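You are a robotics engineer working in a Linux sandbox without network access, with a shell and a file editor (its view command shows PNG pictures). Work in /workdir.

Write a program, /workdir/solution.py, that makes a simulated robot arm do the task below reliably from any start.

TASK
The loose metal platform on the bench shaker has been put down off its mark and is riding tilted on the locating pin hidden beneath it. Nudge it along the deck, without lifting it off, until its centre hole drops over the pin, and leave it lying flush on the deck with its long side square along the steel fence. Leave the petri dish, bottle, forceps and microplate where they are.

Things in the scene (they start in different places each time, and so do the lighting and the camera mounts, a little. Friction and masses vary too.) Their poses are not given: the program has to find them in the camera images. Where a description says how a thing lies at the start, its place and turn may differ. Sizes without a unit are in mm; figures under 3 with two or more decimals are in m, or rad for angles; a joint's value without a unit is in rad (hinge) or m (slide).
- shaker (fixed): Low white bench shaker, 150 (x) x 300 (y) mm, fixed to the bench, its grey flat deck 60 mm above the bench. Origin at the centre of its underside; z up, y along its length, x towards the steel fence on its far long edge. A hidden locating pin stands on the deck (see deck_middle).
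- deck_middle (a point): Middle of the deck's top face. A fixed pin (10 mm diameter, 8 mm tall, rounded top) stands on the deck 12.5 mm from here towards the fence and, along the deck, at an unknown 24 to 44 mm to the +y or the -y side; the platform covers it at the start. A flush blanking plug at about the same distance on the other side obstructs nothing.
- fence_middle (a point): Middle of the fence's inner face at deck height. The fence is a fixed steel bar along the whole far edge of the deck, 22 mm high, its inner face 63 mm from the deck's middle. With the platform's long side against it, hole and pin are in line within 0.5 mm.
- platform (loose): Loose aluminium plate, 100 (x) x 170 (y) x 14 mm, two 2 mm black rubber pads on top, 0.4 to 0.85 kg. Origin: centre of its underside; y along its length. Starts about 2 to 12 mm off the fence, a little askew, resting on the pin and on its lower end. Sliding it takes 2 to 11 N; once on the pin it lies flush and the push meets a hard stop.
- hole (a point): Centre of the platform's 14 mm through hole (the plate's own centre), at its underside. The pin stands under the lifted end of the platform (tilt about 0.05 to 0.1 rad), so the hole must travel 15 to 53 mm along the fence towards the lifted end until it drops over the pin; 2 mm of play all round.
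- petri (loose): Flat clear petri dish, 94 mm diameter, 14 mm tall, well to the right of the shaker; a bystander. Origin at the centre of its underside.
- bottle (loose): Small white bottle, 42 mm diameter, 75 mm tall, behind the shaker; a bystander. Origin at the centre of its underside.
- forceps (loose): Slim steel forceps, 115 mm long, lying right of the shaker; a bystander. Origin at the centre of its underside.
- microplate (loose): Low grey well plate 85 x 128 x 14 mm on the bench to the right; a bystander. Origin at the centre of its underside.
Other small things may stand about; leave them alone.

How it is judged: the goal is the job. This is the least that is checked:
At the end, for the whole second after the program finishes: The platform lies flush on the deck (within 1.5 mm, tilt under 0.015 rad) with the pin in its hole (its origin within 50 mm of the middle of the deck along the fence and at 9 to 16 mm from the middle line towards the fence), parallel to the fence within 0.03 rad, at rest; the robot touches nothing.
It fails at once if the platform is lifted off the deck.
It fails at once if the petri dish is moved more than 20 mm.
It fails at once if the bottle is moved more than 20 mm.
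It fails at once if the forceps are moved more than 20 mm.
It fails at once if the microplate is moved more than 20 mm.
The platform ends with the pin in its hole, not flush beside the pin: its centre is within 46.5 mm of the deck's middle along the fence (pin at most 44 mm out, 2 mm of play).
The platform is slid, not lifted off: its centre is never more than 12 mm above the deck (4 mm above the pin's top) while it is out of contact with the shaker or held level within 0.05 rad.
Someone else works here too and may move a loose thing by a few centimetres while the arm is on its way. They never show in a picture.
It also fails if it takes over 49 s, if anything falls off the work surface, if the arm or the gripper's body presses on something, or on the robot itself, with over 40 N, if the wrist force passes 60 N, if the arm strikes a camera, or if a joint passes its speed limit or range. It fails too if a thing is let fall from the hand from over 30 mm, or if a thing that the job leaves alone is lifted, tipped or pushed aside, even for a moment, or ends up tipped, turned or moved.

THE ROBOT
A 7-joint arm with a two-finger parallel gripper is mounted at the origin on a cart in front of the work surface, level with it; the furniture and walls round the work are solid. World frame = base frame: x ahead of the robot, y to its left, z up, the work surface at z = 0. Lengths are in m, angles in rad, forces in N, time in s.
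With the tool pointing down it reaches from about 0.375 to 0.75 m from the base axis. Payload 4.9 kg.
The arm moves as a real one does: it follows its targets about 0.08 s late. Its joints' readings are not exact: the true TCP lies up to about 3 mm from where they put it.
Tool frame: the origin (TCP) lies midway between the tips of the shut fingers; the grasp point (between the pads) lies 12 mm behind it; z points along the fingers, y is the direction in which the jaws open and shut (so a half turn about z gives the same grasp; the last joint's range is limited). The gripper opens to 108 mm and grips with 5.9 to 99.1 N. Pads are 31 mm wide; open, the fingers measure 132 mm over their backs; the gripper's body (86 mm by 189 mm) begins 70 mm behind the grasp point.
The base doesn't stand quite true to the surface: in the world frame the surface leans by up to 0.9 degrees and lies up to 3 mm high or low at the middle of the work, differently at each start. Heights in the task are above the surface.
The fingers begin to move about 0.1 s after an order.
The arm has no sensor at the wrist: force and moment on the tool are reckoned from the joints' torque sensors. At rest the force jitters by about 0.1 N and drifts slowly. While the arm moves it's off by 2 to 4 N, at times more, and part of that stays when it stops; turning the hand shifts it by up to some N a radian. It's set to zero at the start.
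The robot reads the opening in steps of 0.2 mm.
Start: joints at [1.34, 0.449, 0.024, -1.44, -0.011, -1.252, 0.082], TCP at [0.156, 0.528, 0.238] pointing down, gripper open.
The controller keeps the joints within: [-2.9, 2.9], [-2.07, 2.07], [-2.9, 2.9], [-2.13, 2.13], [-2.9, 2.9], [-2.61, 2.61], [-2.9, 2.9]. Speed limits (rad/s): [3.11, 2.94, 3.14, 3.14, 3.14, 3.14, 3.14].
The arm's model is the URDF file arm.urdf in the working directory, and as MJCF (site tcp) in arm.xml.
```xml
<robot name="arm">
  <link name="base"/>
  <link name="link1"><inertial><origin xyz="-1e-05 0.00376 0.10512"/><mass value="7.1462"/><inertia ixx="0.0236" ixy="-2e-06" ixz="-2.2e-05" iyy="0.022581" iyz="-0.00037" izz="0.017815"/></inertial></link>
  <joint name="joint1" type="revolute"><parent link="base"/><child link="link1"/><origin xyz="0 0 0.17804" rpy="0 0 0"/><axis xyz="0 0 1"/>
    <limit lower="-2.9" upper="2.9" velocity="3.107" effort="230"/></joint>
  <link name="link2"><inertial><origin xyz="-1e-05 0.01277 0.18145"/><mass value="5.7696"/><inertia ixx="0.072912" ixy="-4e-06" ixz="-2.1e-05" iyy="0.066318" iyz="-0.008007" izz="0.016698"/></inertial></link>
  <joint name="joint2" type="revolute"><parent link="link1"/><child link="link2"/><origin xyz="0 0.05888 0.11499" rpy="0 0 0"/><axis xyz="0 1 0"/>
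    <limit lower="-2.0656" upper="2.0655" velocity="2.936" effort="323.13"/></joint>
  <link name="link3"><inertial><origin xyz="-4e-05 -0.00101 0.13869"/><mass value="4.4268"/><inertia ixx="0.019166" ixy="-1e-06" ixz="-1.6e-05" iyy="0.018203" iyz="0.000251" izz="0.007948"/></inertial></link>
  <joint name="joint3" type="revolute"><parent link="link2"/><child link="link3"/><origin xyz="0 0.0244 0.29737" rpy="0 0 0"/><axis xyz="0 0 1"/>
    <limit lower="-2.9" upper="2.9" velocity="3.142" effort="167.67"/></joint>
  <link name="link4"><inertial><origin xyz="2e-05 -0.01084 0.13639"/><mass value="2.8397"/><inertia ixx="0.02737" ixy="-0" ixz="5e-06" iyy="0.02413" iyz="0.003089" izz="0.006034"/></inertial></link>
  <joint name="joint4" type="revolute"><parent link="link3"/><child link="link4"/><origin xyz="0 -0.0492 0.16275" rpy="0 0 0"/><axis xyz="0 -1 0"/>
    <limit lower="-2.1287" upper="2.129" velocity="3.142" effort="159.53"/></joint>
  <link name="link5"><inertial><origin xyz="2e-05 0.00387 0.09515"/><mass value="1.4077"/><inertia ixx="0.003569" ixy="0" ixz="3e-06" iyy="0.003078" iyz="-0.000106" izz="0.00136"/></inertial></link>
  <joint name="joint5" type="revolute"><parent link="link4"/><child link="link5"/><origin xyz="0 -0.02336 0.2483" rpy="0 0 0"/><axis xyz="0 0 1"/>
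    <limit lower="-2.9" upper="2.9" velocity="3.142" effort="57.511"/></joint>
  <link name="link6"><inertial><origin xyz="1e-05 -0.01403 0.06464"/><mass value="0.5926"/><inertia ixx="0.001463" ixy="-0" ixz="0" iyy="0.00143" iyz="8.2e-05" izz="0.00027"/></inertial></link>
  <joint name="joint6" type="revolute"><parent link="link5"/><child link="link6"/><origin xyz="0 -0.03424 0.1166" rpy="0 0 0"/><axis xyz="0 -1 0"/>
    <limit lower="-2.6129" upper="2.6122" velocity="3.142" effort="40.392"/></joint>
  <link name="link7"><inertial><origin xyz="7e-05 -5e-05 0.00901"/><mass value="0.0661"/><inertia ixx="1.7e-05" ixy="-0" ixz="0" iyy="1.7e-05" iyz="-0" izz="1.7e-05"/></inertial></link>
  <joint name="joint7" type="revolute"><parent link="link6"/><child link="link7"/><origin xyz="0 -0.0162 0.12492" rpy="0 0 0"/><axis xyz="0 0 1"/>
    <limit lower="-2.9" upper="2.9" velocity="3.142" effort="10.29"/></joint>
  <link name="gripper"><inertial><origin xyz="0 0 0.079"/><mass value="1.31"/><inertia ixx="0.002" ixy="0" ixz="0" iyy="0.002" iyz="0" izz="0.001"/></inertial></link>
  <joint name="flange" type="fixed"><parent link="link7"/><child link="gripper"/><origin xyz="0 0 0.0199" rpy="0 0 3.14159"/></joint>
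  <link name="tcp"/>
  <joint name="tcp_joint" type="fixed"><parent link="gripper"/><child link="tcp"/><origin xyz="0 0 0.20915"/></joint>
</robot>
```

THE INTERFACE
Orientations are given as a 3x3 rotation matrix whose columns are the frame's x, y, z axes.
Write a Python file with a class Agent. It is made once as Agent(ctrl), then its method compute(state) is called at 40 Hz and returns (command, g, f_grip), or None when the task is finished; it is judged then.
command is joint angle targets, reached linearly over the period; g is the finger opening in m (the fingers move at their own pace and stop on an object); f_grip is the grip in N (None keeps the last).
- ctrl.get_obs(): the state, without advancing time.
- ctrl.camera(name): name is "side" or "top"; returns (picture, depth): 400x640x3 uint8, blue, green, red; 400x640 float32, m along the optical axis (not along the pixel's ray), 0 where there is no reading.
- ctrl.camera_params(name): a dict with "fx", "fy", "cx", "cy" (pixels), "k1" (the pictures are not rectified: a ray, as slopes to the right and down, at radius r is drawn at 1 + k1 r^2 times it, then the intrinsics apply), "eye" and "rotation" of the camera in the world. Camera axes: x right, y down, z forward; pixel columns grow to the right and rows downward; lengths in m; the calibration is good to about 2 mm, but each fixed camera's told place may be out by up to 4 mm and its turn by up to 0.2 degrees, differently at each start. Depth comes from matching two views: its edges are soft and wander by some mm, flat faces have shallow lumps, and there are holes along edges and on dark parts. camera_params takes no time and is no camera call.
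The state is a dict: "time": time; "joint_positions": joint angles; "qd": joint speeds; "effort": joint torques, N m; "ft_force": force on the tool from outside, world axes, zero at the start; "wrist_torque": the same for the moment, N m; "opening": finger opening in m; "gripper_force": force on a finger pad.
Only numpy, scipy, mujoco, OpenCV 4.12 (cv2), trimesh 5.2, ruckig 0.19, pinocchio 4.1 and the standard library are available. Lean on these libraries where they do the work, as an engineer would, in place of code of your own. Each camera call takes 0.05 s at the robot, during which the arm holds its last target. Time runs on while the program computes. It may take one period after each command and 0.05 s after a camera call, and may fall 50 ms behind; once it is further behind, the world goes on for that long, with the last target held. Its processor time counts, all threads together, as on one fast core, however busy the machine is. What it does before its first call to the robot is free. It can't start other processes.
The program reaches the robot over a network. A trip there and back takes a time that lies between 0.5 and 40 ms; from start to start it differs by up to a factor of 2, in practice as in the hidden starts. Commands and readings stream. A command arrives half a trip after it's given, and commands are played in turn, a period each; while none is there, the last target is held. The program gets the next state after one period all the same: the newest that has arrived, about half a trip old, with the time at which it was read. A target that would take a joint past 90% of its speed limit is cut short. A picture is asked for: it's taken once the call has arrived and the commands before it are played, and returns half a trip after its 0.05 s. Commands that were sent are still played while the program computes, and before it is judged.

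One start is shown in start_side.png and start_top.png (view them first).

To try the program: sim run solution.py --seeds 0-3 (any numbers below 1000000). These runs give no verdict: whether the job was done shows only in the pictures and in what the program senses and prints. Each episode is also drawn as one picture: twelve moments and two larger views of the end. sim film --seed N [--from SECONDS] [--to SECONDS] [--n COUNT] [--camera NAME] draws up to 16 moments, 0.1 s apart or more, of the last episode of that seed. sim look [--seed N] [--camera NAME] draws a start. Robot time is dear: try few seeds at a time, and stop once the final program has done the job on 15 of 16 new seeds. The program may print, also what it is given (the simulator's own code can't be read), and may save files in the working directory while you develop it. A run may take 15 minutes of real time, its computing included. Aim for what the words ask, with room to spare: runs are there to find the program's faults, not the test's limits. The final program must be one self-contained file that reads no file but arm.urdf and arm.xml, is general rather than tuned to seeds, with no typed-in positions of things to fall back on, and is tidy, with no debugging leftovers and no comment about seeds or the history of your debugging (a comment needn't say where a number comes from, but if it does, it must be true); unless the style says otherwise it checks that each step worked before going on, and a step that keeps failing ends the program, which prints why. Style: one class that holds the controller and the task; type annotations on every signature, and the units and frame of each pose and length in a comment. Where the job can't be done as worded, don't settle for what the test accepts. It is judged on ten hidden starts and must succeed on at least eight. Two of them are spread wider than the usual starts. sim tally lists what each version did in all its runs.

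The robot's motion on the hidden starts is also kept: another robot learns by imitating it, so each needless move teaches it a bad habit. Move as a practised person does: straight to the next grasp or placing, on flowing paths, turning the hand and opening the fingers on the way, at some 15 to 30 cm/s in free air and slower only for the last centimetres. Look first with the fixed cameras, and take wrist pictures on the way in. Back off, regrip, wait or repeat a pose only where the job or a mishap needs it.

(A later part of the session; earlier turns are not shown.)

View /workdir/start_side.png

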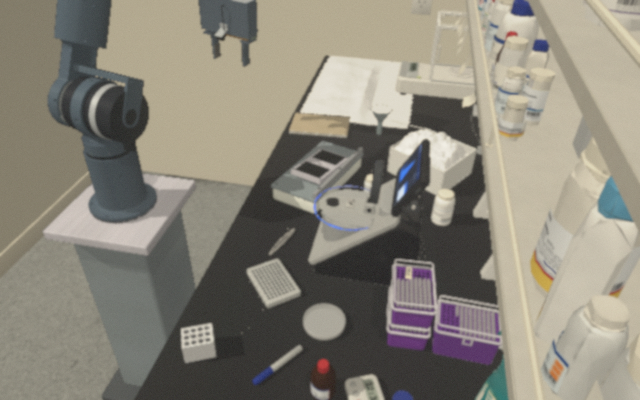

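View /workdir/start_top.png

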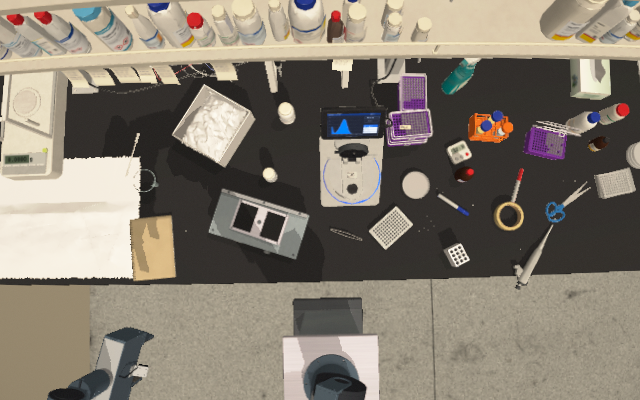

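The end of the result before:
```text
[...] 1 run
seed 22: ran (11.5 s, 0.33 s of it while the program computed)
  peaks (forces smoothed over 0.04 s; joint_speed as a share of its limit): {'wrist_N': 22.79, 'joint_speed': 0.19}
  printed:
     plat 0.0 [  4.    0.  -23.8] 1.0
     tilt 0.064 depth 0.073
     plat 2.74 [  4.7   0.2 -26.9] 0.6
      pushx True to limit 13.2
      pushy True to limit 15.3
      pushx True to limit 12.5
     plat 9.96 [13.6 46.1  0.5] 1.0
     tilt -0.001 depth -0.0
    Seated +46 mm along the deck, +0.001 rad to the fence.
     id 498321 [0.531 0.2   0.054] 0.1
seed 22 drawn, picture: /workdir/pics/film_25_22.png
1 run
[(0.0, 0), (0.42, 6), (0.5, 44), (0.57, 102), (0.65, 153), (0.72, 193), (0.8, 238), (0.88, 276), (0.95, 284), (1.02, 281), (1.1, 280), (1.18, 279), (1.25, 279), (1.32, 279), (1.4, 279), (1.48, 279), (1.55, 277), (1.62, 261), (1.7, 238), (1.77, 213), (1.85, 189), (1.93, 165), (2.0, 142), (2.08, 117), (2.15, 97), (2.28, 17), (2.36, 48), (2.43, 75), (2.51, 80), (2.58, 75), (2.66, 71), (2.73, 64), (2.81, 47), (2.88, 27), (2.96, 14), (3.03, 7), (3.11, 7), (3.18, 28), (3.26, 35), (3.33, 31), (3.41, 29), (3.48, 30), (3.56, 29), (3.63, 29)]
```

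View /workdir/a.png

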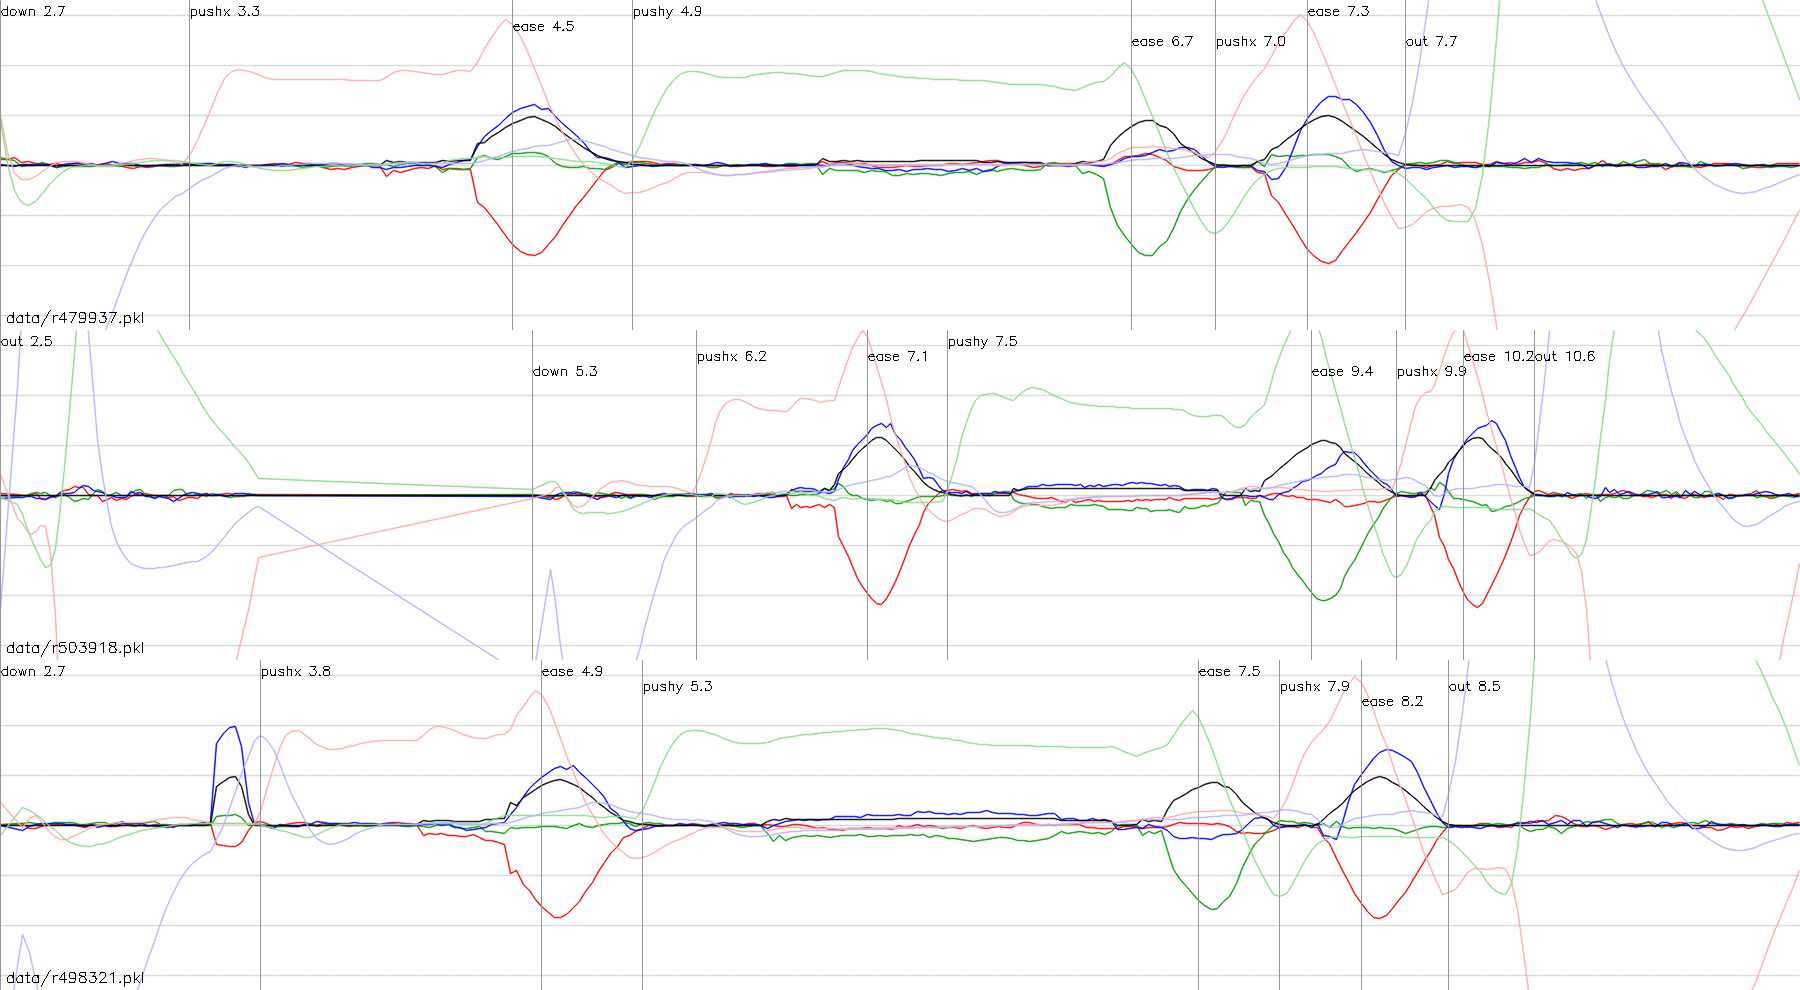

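```bash
cd /workdir; sim run solution.py --seeds 100-107 | grep -v printed; sed -n 1,185p solution.py; awk 'length>120' solution.py
```

```text
seed 100: ran (10.49 s, 0.26 s of it while the program computed)
  peaks (forces smoothed over 0.04 s; joint_speed as a share of its limit): {'wrist_N': 20.89, 'joint_speed': 0.19}
    Seated +37 mm along the deck, +0.002 rad to the fence.
seed 101: ran (10.83 s, 0.28 s of it while the program computed)
  peaks (forces smoothed over 0.04 s; joint_speed as a share of its limit): {'wrist_N': 21.13, 'joint_speed': 0.19}
    Seated +44 mm along the deck, +0.001 rad to the fence.
seed 102: ran (10.3 s, 0.23 s of it while the program computed)
  peaks (forces smoothed over 0.04 s; joint_speed as a share of its limit): {'wrist_N': 21.49, 'joint_speed': 0.23}
    Seated +34 mm along the deck, -0.002 rad to the fence.
seed 103: ran (10.29 s, 0.17 s of it while the program computed)
  peaks (forces smoothed over 0.04 s; joint_speed as a share of its limit): {'wrist_N': 24.65, 'joint_speed': 0.28}
    Seated -32 mm along the deck, +0.000 rad to the fence.
seed 104: ran (10.17 s, 0.17 s of it while the program computed)
  peaks (forces smoothed over 0.04 s; joint_speed as a share of its limit): {'wrist_N': 21.73, 'joint_speed': 0.56}
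    Seated -32 mm along the deck, +0.001 rad to the fence.
seed 105: ran (10.12 s, 0.23 s of it while the program computed)
  peaks (forces smoothed over 0.04 s; joint_speed as a share of its limit): {'wrist_N': 24.08, 'joint_speed': 0.57}
    Seated -34 mm along the deck, +0.001 rad to the fence.
seed 106: ran (10.65 s, 0.23 s of it while the program computed)
  peaks (forces smoothed over 0.04 s; joint_speed as a share of its limit): {'wrist_N': 24.97, 'joint_speed': 0.61}
    Seated -39 mm along the deck, +0.001 rad to the fence.
seed 107: ran (10.04 s, 0.21 s of it while the program computed)
  peaks (forces smoothed over 0.04 s; joint_speed as a share of its limit): {'wrist_N': 25.72, 'joint_speed': 0.62}
    Seated -43 mm along the deck, +0.000 rad to the fence.
seed 100 drawn, picture: /workdir/pics/film_33_100.png
seed 101 drawn, picture: /workdir/pics/film_33_101.png
seed 102 drawn, picture: /workdir/pics/film_33_102.png
seed 103 drawn, picture: /workdir/pics/film_33_103.png
seed 104 drawn, picture: /workdir/pics/film_33_104.png
seed 105 drawn, picture: /workdir/pics/film_33_105.png
seed 106 drawn, picture: /workdir/pics/film_33_106.png
seed 107 drawn, picture: /workdir/pics/film_33_107.png
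8 run
"""Seat the shaker's platform on its locating pin.

The open fingers straddle the near corner of the platform's low end. The side finger nudges the
platform against the fence, the end finger slides it along until the pin stops it, and the side
finger squares it up. The fixed cameras find the platform first and check the result last.

Units are m, rad, N and s. Frames:
  world     the robot's base frame.
  deck      origin in the middle of the deck's top face, x to the fence, y along it, z up.
  platform  origin in the middle of the plate, x across it towards the fence, y along it, z as deck.
A planar pose is (x in m, y in m, yaw in rad).
"""
from typing import Any, Callable, Generator, Optional

import cv2
import mujoco
import numpy as np
from scipy.interpolate import BPoly
from scipy.ndimage import map_coordinates
from scipy.optimize import least_squares
from scipy.spatial.transform import Rotation
from scipy.special import expit
from scipy.stats import zscore

Array = np.ndarray
View = dict[str, Any]
Command = tuple[Array, float, float]
Steps = Generator[Command, None, Any]

DT = 0.025  # s, control period
X, Y, Z = np.eye(3)

# Shaker, m, in the deck frame.
DECK_HALF = np.array([0.075, 0.150])
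DECK_HEIGHT = 0.060  # above the bench
FENCE_X, FENCE_HEIGHT = 0.063, 0.022
PIN_NEAR, PIN_FAR, PIN_PLAY = 0.024, 0.044, 0.002  # along y, on either side

# Platform, m, in the platform frame.
PLATE_HALF = np.array([0.050, 0.085])
PAD_HALF, PAD_Y = np.array([0.041, 0.031]), 0.047  # the black pads, measured in the top picture
PAD_TOP = 0.016  # above the deck when flush
SEATED_X = FENCE_X - PLATE_HALF[0]  # deck frame, the platform's middle when against the fence

# Hand.
MID_REACH = 0.56  # m, from the base axis
OPENING, FINGER_WIDTH = 0.100, 0.031  # m
GRIP = 60.0  # N, so that pushing does not move the fingers
JAW_ANGLE = np.radians(25)  # to the fence: each finger then meets its face near the middle
CLEARANCE = 0.012  # m, from each finger to the platform on the way down
HOVER_HEIGHT, PUSH_HEIGHT, LOOK_HEIGHT = 0.045, 0.005, 0.100  # m, fingertips above the deck
OVERRUN = 0.022  # m, past where a stop is expected: errors of camera and arm, and the arm's give
LOOK_DISTANCE = 0.18  # m, how far the hand withdraws to clear the cameras' view

# Motion and force.
AIR_SPEED, DESCENT_SPEED, PUSH_SPEED = 0.28, 0.07, 0.03  # m/s
ACCELERATION = 0.6  # m/s^2
ADMITTANCE = 0.0015  # m/s per N
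TOUCH = 0.3  # N on a finger pad
KNOCK = 8.0  # N on the tool, more than the force reading strays
STOP_FORCES = (15.0, 19.0, 23.0)  # N, one for each attempt; more than sliding the platform takes
LAST_START = 35.0  # s, the latest time at which an attempt still fits in


class Agent:
    """The arm's controller and the task; the task is a generator of one command per period."""

    def __init__(self, ctrl: Any) -> None:
        self.ctrl = ctrl
        self.model = mujoco.MjModel.from_xml_path("arm.xml")
        self.data = mujoco.MjData(self.model)
        self.deck_kernels = {yaw: self.deck_kernel(yaw) for yaw in np.radians(np.arange(-87, 90, 3))}
        self.platform_kernels = {yaw: self.platform_kernel(yaw) for yaw in np.linspace(-0.3, 0.3, 11)}
        self.pad_edges = [np.vstack(part) for part in zip(
            *(self.outline(PAD_HALF, y, PAD_TOP + 0.002, 0.003) for y in (-PAD_Y, PAD_Y)))]
        self.deck_origin, self.deck_axes = np.zeros(3), np.eye(3)  # m and axes, world
        self.state: dict[str, Any] = {}
        self.joints = np.zeros(7)  # rad, commanded
        self.tip = np.zeros(3)  # m, deck frame, commanded TCP
        self.velocity = np.zeros(3)  # m/s, deck frame, commanded
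        self.hand = np.eye(3)  # commanded tool axes, world
        self.force_bias = np.zeros(3)  # N, world, the reading while the fingers touch nothing
        self.steps = self.task()

    def compute(self, state: dict[str, Any]) -> Optional[Command]:
        self.state = state
        if not self.touching():
            self.force_bias += 0.2 * (state["ft_force"] - self.force_bias)
        try:
            return next(self.steps, None)
        except RuntimeError as error:
            print(f"Stopped: {error}.")
            return None

    # ---------------------------------------------------------------- task

    def task(self) -> Steps:
        """Look, push, withdraw and check; try again from what is then seen if the check fails."""
        views = self.look()
        self.find_deck(views)
        self.joints = np.array(self.state["joint_positions"])
        position, self.hand = self.forward(self.joints)
        self.tip = self.to_deck(position)
        home = self.tip.copy()  # m, deck frame
        pose, tilt = self.survey(views)
        for force in STOP_FORCES:
            heading = float(np.sign(tilt))  # along the deck's y, towards the lifted end
            fault = yield from self.reach(pose, heading)
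            if fault is None:
                fault = yield from self.seat(heading, force)
            yield from self.withdraw(home, heading)
            pose, tilt = self.survey(self.look())
            fault = fault or self.check_seated(pose, tilt)
            if fault is None:
                print(f"Seated {1000 * pose[1]:+.0f} mm along the deck, {pose[2]:+.3f} rad to the fence.")
                return
            print(f"Not seated: {fault}.")
            if self.state["time"] > LAST_START:
                break
        raise RuntimeError(f"no attempts left; in the last one {fault}")

    def reach(self, pose: Array, heading: float) -> Steps:
        """Lower the fingers round the corner of the platform at a planar pose (deck frame).

        Returns None, or what went wrong.
        """
        hover = self.hover_point(pose, heading)
        bend = 0.4 * (hover - self.tip)
        path = self.curve([self.tip, self.tip + bend * [1, 1, 0], hover + 0.4 * abs(bend[2]) * Z + 0.03 * Z, hover])
        yield from self.follow(path, AIR_SPEED, DESCENT_SPEED, self.hand_turn(heading * JAW_ANGLE, hover))

        # Someone may have moved the platform meanwhile. The hand now hides part of it.
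        seen, share = self.find_platform(self.snap("top"))
        if share < 0.15:
            return "the platform was lost from view"
        aim = self.hover_point(seen, heading)
        if np.linalg.norm(aim - hover) > CLEARANCE / 3:
            same_end_up = max(abs(pose[1]), heading * seen[1]) < PIN_NEAR - 0.008
            if share < 0.4 or not same_end_up:
                return "the platform was moved and needs a clear look"
            path = self.curve([hover, aim, aim - 0.008 * Z])
            yield from self.follow(path, AIR_SPEED, DESCENT_SPEED, np.zeros(3))

        def descent() -> Array:
            return -Z * min(DESCENT_SPEED, 0.006 + 5.0 * (self.tip[2] - PUSH_HEIGHT))

        yield from self.glide(descent, lambda: self.touching() or self.tip[2] <= PUSH_HEIGHT)
        if self.touching():
            landed = self.to_deck(self.forward(self.state["joint_positions"])[0])[2]  # m
            self.velocity = np.zeros(3)
            yield from self.glide(lambda: PUSH_SPEED * Z, lambda: self.tip[2] > landed + 0.003)
            if landed > 2 * PUSH_HEIGHT:
                return "a finger came down on the platform"
        return None

    def seat(self, heading: float, force: float) -> Steps:
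        """Push the platform to the fence, along it onto the pin, and square, each time up to a force (N).

        Returns None, or what went wrong.
        """
        along = heading * Y
        farthest = np.array([SEATED_X, heading * (PIN_FAR + PIN_PLAY), 0.0])  # m, deck frame, platform's middle
        limit = farthest + self.corner_grip(heading) + OVERRUN * (X + along)
        # After the first push the side finger only just lets go: it stays as a guide, but a
        # platform squeezed against the fence could be held up and pass over the pin.
        for stop, direction, parting in (("fence", X, 0.003), ("pin", along, 0.02), ("fence", X, 0.02)):
            stopped = yield from self.push(direction, force, limit)
            yield from self.ease_off(direction, parting)
            if not stopped:
                return f"the push did not meet the {stop}"
        return None

    def withdraw(self, home: Array, heading: float) -> Steps:
        """Rise clear of the platform and move out of the cameras' way, towards home (deck frame, m)."""
        clear = self.tip + [-0.004, -0.004 * heading, 0.025]
        away = (home - clear) * [1, 1, 0]
        away *= LOOK_DISTANCE / np.linalg.norm(away)
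        end = np.r_[(clear + away)[:2], LOOK_HEIGHT]
        path = np.vstack([np.linspace(self.tip, clear, 20, endpoint=False),
                          self.curve([clear, clear + 1.5 * (clear - self.tip), end - 0.5 * away, end])])
        yield from self.follow(path, AIR_SPEED, 0.0, np.zeros(3))

    @staticmethod
    def check_seated(pose: Array, tilt: float) -> Optional[str]:
        """None if the planar pose (deck frame) and tilt (rad) are those of a seated platform, else the fault."""
```

```bash
cd /workdir; python - <<'E'
s=open('solution.py').read()
i=s.index('        # Someone may have moved'); j=s.index('        yield from self.glide(descent')
s=s[:i]+'''        # Someone may have moved the platform meanwhile. The arm now hides part of it, at times all.
        seen, share = self.find_platform(self.snap("top"))
        aim = self.hover_point(seen, heading)
        moved = np.linalg.norm(aim - hover) > CLEARANCE / 3
        hidden = share < (0.35 if moved else 0.1)
        if moved and not hidden:
            same_end_up = max(abs(pose[1]), heading * seen[1]) < PIN_NEAR - 0.008
            if not same_end_up:
                return "the platform was moved and needs a clear look"
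            path = self.curve([hover, aim, aim - 0.008 * Z])
            yield from self.follow(path, AIR_SPEED, DESCENT_SPEED, np.zeros(3))
        return (yield from self.lower(by_feel=hidden))

    def lower(self, by_feel: bool) -> Steps:
        """Bring the fingertips down to just above the deck. Returns None, or what went wrong."""
        def descent() -> Array:
            cap = FEEL_SPEED if by_feel and self.tip[2] < 2 * PAD_TOP else DESCENT_SPEED
            return -Z * min(cap, 0.006 + 5.0 * (self.tip[2] - PUSH_HEIGHT))

'''+s[j:]
s=s.replace('AIR_SPEED, DESCENT_SPEED, PUSH_SPEED = 0.28, 0.07, 0.03','AIR_SPEED, DESCENT_SPEED, PUSH_SPEED, FEEL_SPEED = 0.28, 0.07, 0.03, 0.015')
s=s.replace('''            self.velocity = np.zeros(3)
            yield from self.glide(lambda: PUSH''','''            self.velocity = PUSH_SPEED * Z
            yield from self.glide(lambda: PUSH''')
open('solution.py','w').write(s)
E
time sim look --seed 200 --camera top; for i in $(seq 201 247); do sim look --seed $i --camera top; done > looks.txt; tail -2 looks.txt
```

```text
picture: /workdir/pics/look_1.png
picture: /workdir/pics/look_47.png
picture: /workdir/pics/look_48.png

real	0m5.216s
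user	0m0.076s
sys	0m0.013s
```

```bash
cd /workdir; python - <<'E'
import cv2,numpy as np
T=[]
for i in range(48):
    im=cv2.imread('pics/look_%d.png'%(i+1)); k=im.shape[1]/640
    c=cv2.resize(im[int(130*k):int(300*k),int(130*k):int(370*k)],(240,170)); cv2.putText(c,str(200+i),(3,165),0,.6,(0,0,255),2); T.append(c)
cv2.imwrite('a.png',np.vstack([np.hstack(T[i:i+8]) for i in range(0,48,8)]))
E
```

View /workdir/a.png

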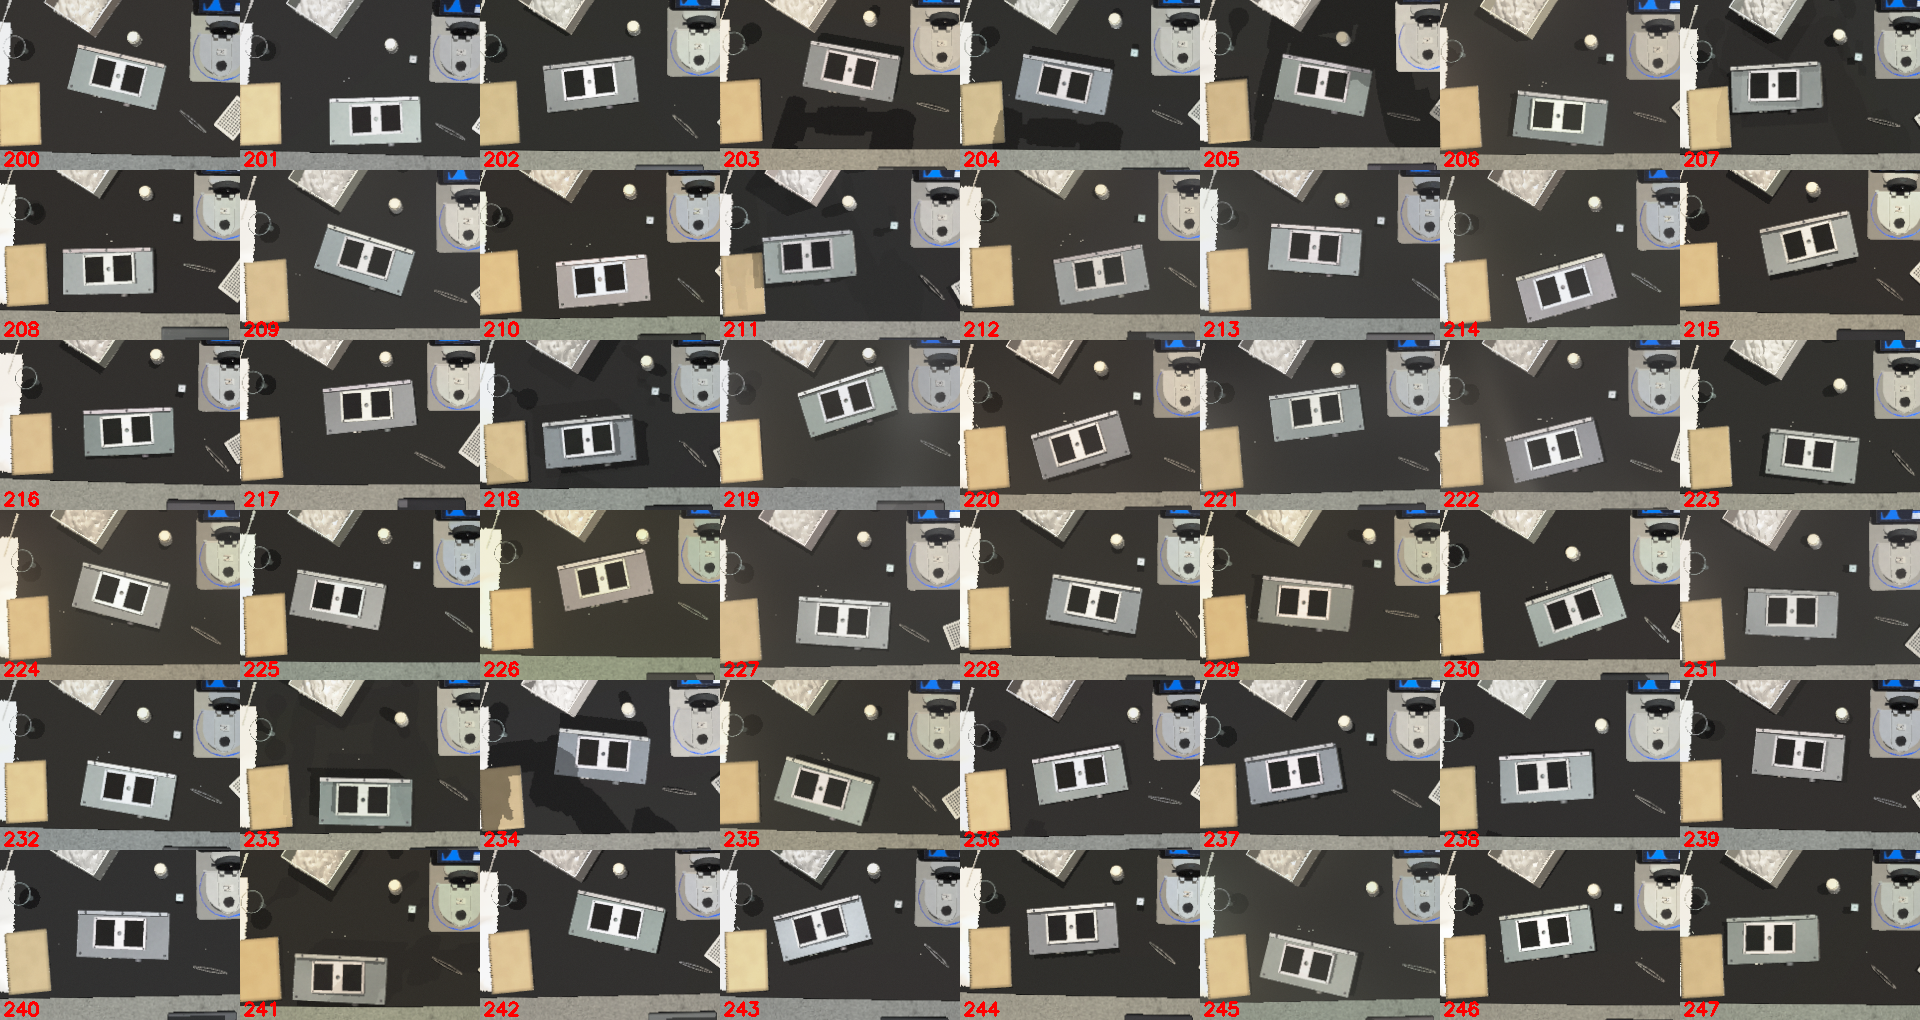

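```bash
cd /workdir; cat solution.py tail.py > dev.py; cp dev.py m4.py; cat >> m4.py <<'E'
D=Agent
class Agent(D):
    def survey(s,v):
        p,t=super().survey(v)
        if s.n==1: p=p+[0,np.sign(t)*.03,0]
        return p,t
    def find_platform(s,v):
        p,sh=super().find_platform(v); return p,(0. if s.n==2 else sh)
E
(sim run dev.py --seeds 211,215,219,226,234,241; sim run m4.py --seeds 23) | grep -v 'printed'
```

```text
seed 211: ran (10.55 s, 0.26 s of it while the program computed)
  peaks (forces smoothed over 0.04 s; joint_speed as a share of its limit): {'wrist_N': 25.35, 'joint_speed': 0.59}
     plat 0.0 [ 4.6  4.2 -2. ] 0.87
     tilt -0.068 depth -0.071
     plat 2.26 [ 4.8  4.5 -4.4] 0.73
      pushx True to limit 12.7
      pushy True to limit 21.7
      pushx True to limit 12.2
     plat 9.07 [ 13.3 -41.5   1.2] 1.0
     tilt -0.003 depth 0.008
    Seated -41 mm along the deck, +0.001 rad to the fence.
     id 477192 [0.547 0.352 0.063] 0.09
seed 215: ran (10.35 s, 0.28 s of it while the program computed)
  peaks (forces smoothed over 0.04 s; joint_speed as a share of its limit): {'wrist_N': 25.86, 'joint_speed': 0.21}
     plat 0.0 [ 4.7 -2.4 38.1] 0.92
     tilt -0.068 depth -0.063
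     plat 2.53 [ 5.  -2.4 33.1] 0.8
      pushx True to limit 13.5
      pushy True to limit 30.3
      pushx True to limit 13.7
     plat 8.88 [ 13.1 -28.5  -1.5] 0.99
     tilt 0.002 depth 0.012
    Seated -28 mm along the deck, -0.001 rad to the fence.
     id 493302 [0.563 0.213 0.059] 0.23
seed 219: ran (10.76 s, 0.24 s of it while the program computed)
  peaks (forces smoothed over 0.04 s; joint_speed as a share of its limit): {'wrist_N': 25.3, 'joint_speed': 0.18}
     plat 0.0 [  3.8   0.8 -32.8] 0.95
     tilt -0.073 depth -0.059
     plat 2.57 [  4.2   0.9 -38.8] 0.79
      pushx True to limit 12.5
      pushy True to limit 25.1
      pushx True to limit 12.6
     plat 9.26 [ 12.7 -31.9   1.2] 0.99
     tilt -0.0 depth -0.005
    Seated -32 mm along the deck, +0.001 rad to the fence.
     id 491708 [0.615 0.225 0.06 ] 0.32
seed 226: ran (10.22 s, 0.27 s of it while the program computed)
  peaks (forces smoothed over 0.04 s; joint_speed as a share of its limit): {'wrist_N': 24.0, 'joint_speed': 0.24}
     plat 0.0 [6.7 5.7 9.6] 0.92
     tilt -0.073 depth -0.07
     plat 2.46 [7.3 5.9 0.2] 0.78
      pushx True to limit 17.7
      pushy True to limit 32.7
      pushx True to limit 18.1
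     plat 8.72 [ 13.1 -30.3  -1.8] 0.99
     tilt -0.009 depth 0.006
    Seated -30 mm along the deck, -0.002 rad to the fence.
     id 500048 [0.594 0.262 0.06 ] 0.21
seed 234: ran (11.07 s, 0.28 s of it while the program computed)
  peaks (forces smoothed over 0.04 s; joint_speed as a share of its limit): {'wrist_N': 20.95, 'joint_speed': 0.17}
     plat 0.0 [ 8.5 -5.  25.6] 1.0
     tilt 0.054 depth 0.051
     plat 2.7 [ 8.9 -5.  22. ] 0.43
      pushx True to limit 15.2
      pushy True to limit 16.6
      pushx True to limit 14.6
     plat 9.56 [13.6 41.  -1. ] 1.0
     tilt -0.006 depth 0.004
    Seated +41 mm along the deck, -0.001 rad to the fence.
     id 458927 [0.586 0.24  0.065] -0.13
seed 241: ran (10.12 s, 0.25 s of it while the program computed)
  peaks (forces smoothed over 0.04 s; joint_speed as a share of its limit): {'wrist_N': 24.44, 'joint_speed': 0.6}
     plat 0.0 [ 5.4  3.3 27.4] 0.88
     tilt -0.064 depth -0.071
     plat 2.03 [ 5.4  3.4 26.1] 0.81
      pushx True to limit 12.5
      pushy True to limit 23.9
      pushx True to limit 12.1
     plat 8.64 [ 12.7 -37.4   2.5] 1.0
     tilt -0.003 depth 0.005
    Seated -37 mm along the deck, +0.002 rad to the fence.
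     id 486542 [0.425 0.309 0.067] -0.05
seed 211 drawn, picture: /workdir/pics/film_39_211.png
seed 215 drawn, picture: /workdir/pics/film_39_215.png
seed 219 drawn, picture: /workdir/pics/film_39_219.png
seed 226 drawn, picture: /workdir/pics/film_39_226.png
seed 234 drawn, picture: /workdir/pics/film_39_234.png
seed 241 drawn, picture: /workdir/pics/film_39_241.png
6 run
seed 23: ran (15.05 s, 0.33 s of it while the program computed)
  peaks (forces smoothed over 0.04 s; joint_speed as a share of its limit): {'wrist_N': 25.93, 'joint_speed': 0.2}
     plat 0.0 [  4.8  -7.5 -12.1] 1.0
     tilt 0.056 depth 0.079
     plat 2.22 [ 4.8 -7.7 -9.7] 0.8
     plat 4.93 [  4.8  -7.5 -13.1] 0.99
     tilt 0.057 depth 0.071
    Not seated: a finger came down on the platform.
     plat 6.38 [  4.8  -7.7 -10.7] 0.87
      pushx True to limit 15.6
      pushy True to limit 15.8
      pushx True to limit 14.3
     plat 13.53 [13.3 41.9  1.7] 1.0
     tilt -0.001 depth -0.007
    Seated +42 mm along the deck, +0.002 rad to the fence.
     id 462221 [0.455 0.269 0.061] -0.25
seed 23 drawn, picture: /workdir/pics/film_40_23.png
1 run
```

```bash
cd /workdir; sim run solution.py --seeds 300-315 | grep -v printed | tee o.txt | grep -v drawn; python - <<'E'
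import re,cv2,numpy as np
fs=re.findall(r'picture: (\S+)',open('o.txt').read()); T=[]
for f in fs:
    im=cv2.imread(f); T.append(cv2.resize(im[820:1010,120:400],None,fx=1.7,fy=1.7,interpolation=cv2.INTER_CUBIC))
print(len(T),fs[-1])
while len(T)%4: T.append(T[0]*0)
cv2.imwrite('a.png',np.vstack([np.hstack(T[i:i+4]) for i in range(0,len(T),4)])); cv2.imwrite('b.png',cv2.imread(fs[-1]))
E
sim tally
```

View /workdir/a.png

View /workdir/b.png

```text
seed 300: ran (10.39 s, 0.25 s of it while the program computed)
  peaks (forces smoothed over 0.04 s; joint_speed as a share of its limit): {'wrist_N': 23.08, 'joint_speed': 0.2}
    Seated +41 mm along the deck, -0.001 rad to the fence.
seed 301: ran (10.66 s, 0.25 s of it while the program computed)
  peaks (forces smoothed over 0.04 s; joint_speed as a share of its limit): {'wrist_N': 22.09, 'joint_speed': 0.17}
    Seated +40 mm along the deck, +0.001 rad to the fence.
seed 302: ran (9.82 s, 0.26 s of it while the program computed)
  peaks (forces smoothed over 0.04 s; joint_speed as a share of its limit): {'wrist_N': 24.58, 'joint_speed': 0.58}
    Seated -29 mm along the deck, +0.002 rad to the fence.
seed 303: ran (10.46 s, 0.25 s of it while the program computed)
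  peaks (forces smoothed over 0.04 s; joint_speed as a share of its limit): {'wrist_N': 22.65, 'joint_speed': 0.56}
    Seated -42 mm along the deck, -0.004 rad to the fence.
seed 304: ran (10.74 s, 0.25 s of it while the program computed)
  peaks (forces smoothed over 0.04 s; joint_speed as a share of its limit): {'wrist_N': 24.56, 'joint_speed': 0.59}
    Seated -39 mm along the deck, -0.002 rad to the fence.
seed 305: ran (10.32 s, 0.27 s of it while the program computed)
  peaks (forces smoothed over 0.04 s; joint_speed as a share of its limit): {'wrist_N': 24.59, 'joint_speed': 0.58}
    Seated -43 mm along the deck, +0.001 rad to the fence.
seed 306: ran (10.66 s, 0.26 s of it while the program computed)
  peaks (forces smoothed over 0.04 s; joint_speed as a share of its limit): {'wrist_N': 25.4, 'joint_speed': 0.24}
    Seated -47 mm along the deck, -0.002 rad to the fence.
seed 307: ran (10.32 s, 0.28 s of it while the program computed)
  peaks (forces smoothed over 0.04 s; joint_speed as a share of its limit): {'wrist_N': 24.96, 'joint_speed': 0.3}
    Seated -40 mm along the deck, +0.003 rad to the fence.
seed 308: ran (10.21 s, 0.23 s of it while the program computed)
  peaks (forces smoothed over 0.04 s; joint_speed as a share of its limit): {'wrist_N': 21.95, 'joint_speed': 0.2}
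    Seated +27 mm along the deck, +0.008 rad to the fence.
seed 309: ran (10.52 s, 0.23 s of it while the program computed)
  peaks (forces smoothed over 0.04 s; joint_speed as a share of its limit): {'wrist_N': 22.41, 'joint_speed': 0.17}
    Seated +38 mm along the deck, -0.002 rad to the fence.
seed 310: ran (10.45 s, 0.23 s of it while the program computed)
  peaks (forces smoothed over 0.04 s; joint_speed as a share of its limit): {'wrist_N': 25.06, 'joint_speed': 0.63}
    Seated -37 mm along the deck, +0.001 rad to the fence.
seed 311: ran (10.33 s, 0.22 s of it while the program computed)
  peaks (forces smoothed over 0.04 s; joint_speed as a share of its limit): {'wrist_N': 21.26, 'joint_speed': 0.17}
    Seated +45 mm along the deck, +0.002 rad to the fence.
seed 312: ran (10.1 s, 0.22 s of it while the program computed)
  peaks (forces smoothed over 0.04 s; joint_speed as a share of its limit): {'wrist_N': 23.52, 'joint_speed': 0.49}
    Seated -27 mm along the deck, +0.000 rad to the fence.
seed 313: ran (10.4 s, 0.25 s of it while the program computed)
  peaks (forces smoothed over 0.04 s; joint_speed as a share of its limit): {'wrist_N': 22.63, 'joint_speed': 0.18}
    Seated +32 mm along the deck, -0.002 rad to the fence.
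seed 314: ran (10.37 s, 0.29 s of it while the program computed)
  peaks (forces smoothed over 0.04 s; joint_speed as a share of its limit): {'wrist_N': 22.43, 'joint_speed': 0.17}
    Seated +31 mm along the deck, +0.007 rad to the fence.
seed 315: ran (10.68 s, 0.23 s of it while the program computed)
  peaks (forces smoothed over 0.04 s; joint_speed as a share of its limit): {'wrist_N': 21.78, 'joint_speed': 0.2}
    Seated +40 mm along the deck, +0.001 rad to the fence.
16 run
16 /workdir/pics/film_56_315.png
version 1, cap.py: 6 runs, on seeds 0-5; peak wrist force 0 N, highest fall 0 mm, largest shift of a thing to be left alone 0 mm
version 2, dev1.py: 4 runs, on seeds 0-3; peak wrist force 26 N, highest fall 2 mm, largest shift of a thing to be left alone 0 mm
version 3, dev.py: 4 runs, on seeds 1-4; peak wrist force 24 N, highest fall 2 mm, largest shift of a thing to be left alone 0 mm
version 4, dev.py: 8 runs, on seeds 10-17; peak wrist force 25 N, highest fall 2 mm, largest shift of a thing to be left alone 0 mm
version 5, m1.py: 1 runs, on seeds 20; peak wrist force 23 N, highest fall 1 mm, largest shift of a thing to be left alone 0 mm
version 6, m2.py: 1 runs, on seeds 21; peak wrist force 26 N, highest fall 2 mm, largest shift of a thing to be left alone 0 mm
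version 7, m3.py: 1 runs, on seeds 22; peak wrist force 23 N, highest fall 2 mm, largest shift of a thing to be left alone 0 mm
version 8, solution.py: 8 runs, on seeds 100-107; peak wrist force 26 N, highest fall 2 mm, largest shift of a thing to be left alone 0 mm
version 9, dev.py: 6 runs, on seeds 211,215,219,226,234,241; peak wrist force 26 N, highest fall 2 mm, largest shift of a thing to be left alone 0 mm
version 10, m4.py: 1 runs, on seeds 23; peak wrist force 26 N, highest fall 1 mm, largest shift of a thing to be left alone 0 mm
version 11, solution.py as it stands: 16 runs, on seeds 300-315; peak wrist force 25 N, highest fall 2 mm, largest shift of a thing to be left alone 0 mm
```

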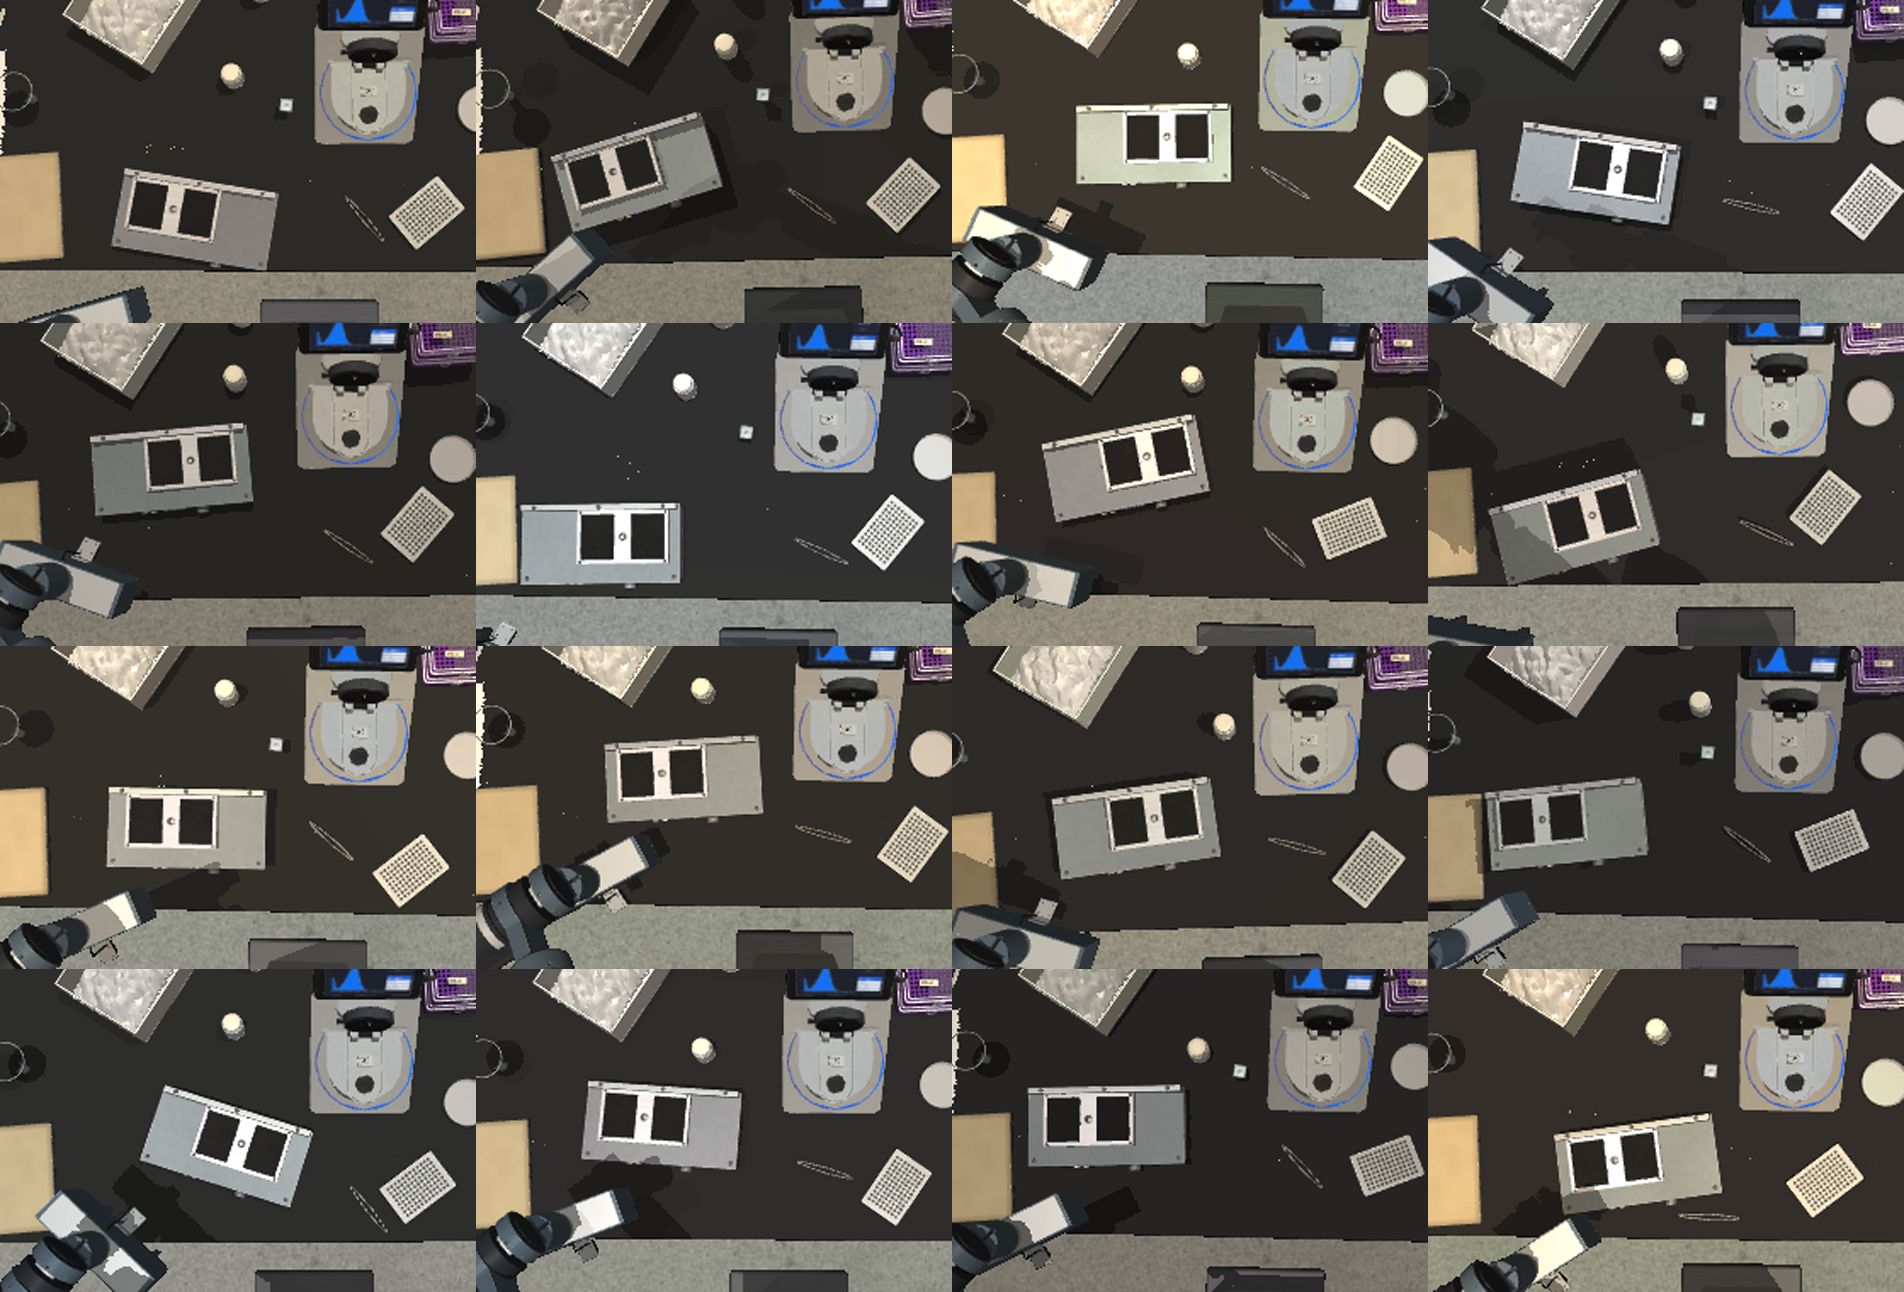

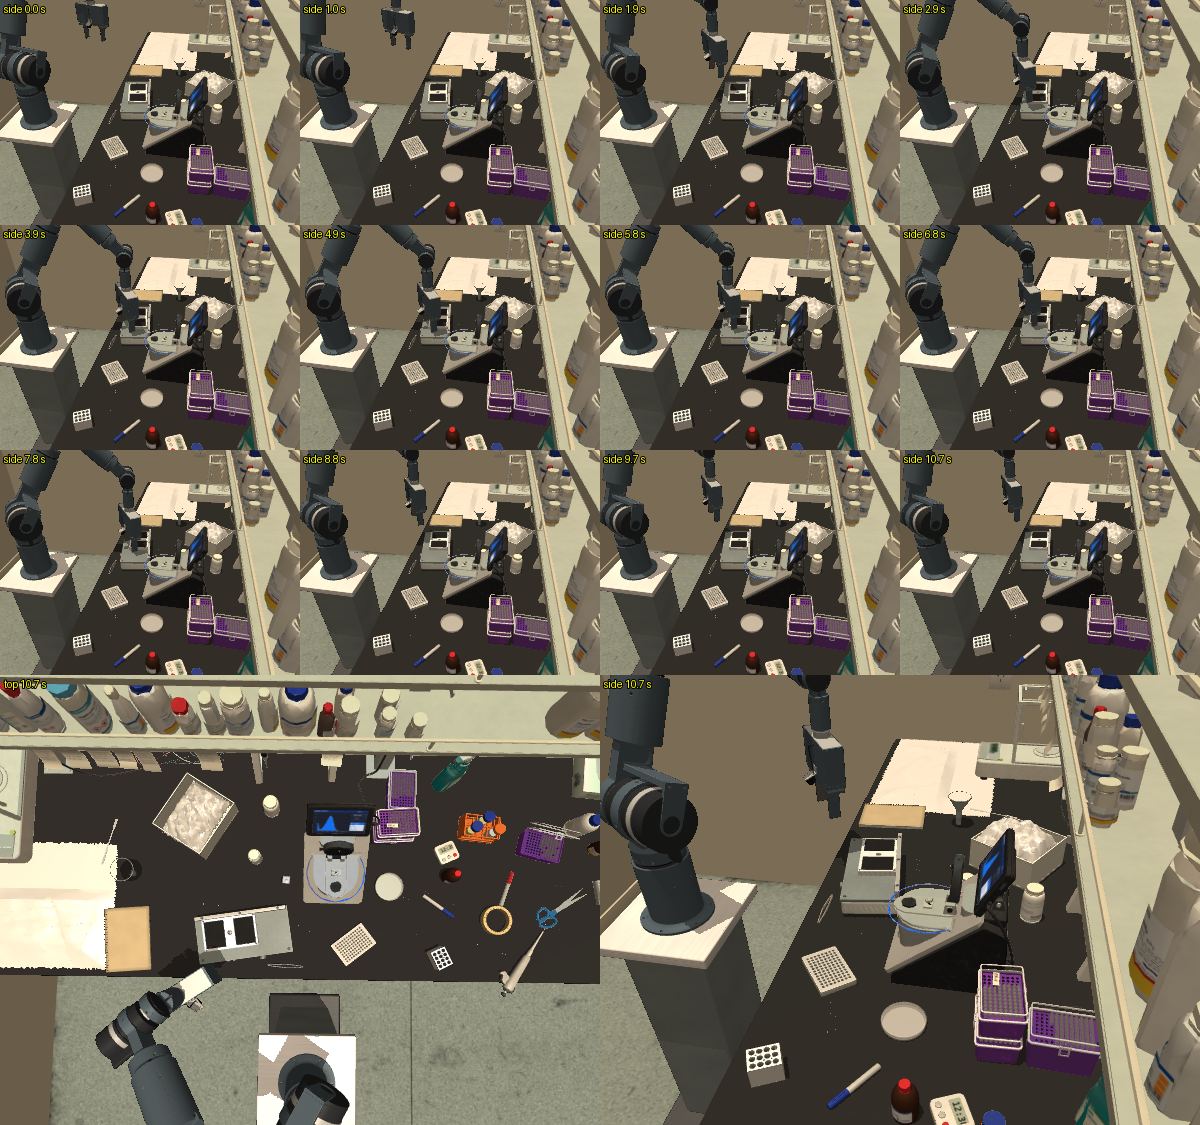

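```bash
cd /workdir; rm -rf data __pycache__ cap.py dev*.py m[1-4].py t[1-3]*.py tail.py v.py v2.py vis.py k.py pl.py a.png b.png o.txt looks.txt; ls; grep -n "print\|open(" solution.py
```

```text
arm.urdf
arm.xml
pics
solution.py
start_side.png
start_top.png
92:            print(f"Stopped: {error}.")
115:                print(f"Seated {1000 * pose[1]:+.0f} mm along the deck, {pose[2]:+.3f} rad to the fence.")
117:            print(f"Not seated: {fault}.")
328:        """Set the deck frame from the shaker's footprint in the top depth map, refined on its edges."""
411:        """Template (5 mm cells) of the shaker's footprint at a yaw (rad), with a free strip round it."""
```

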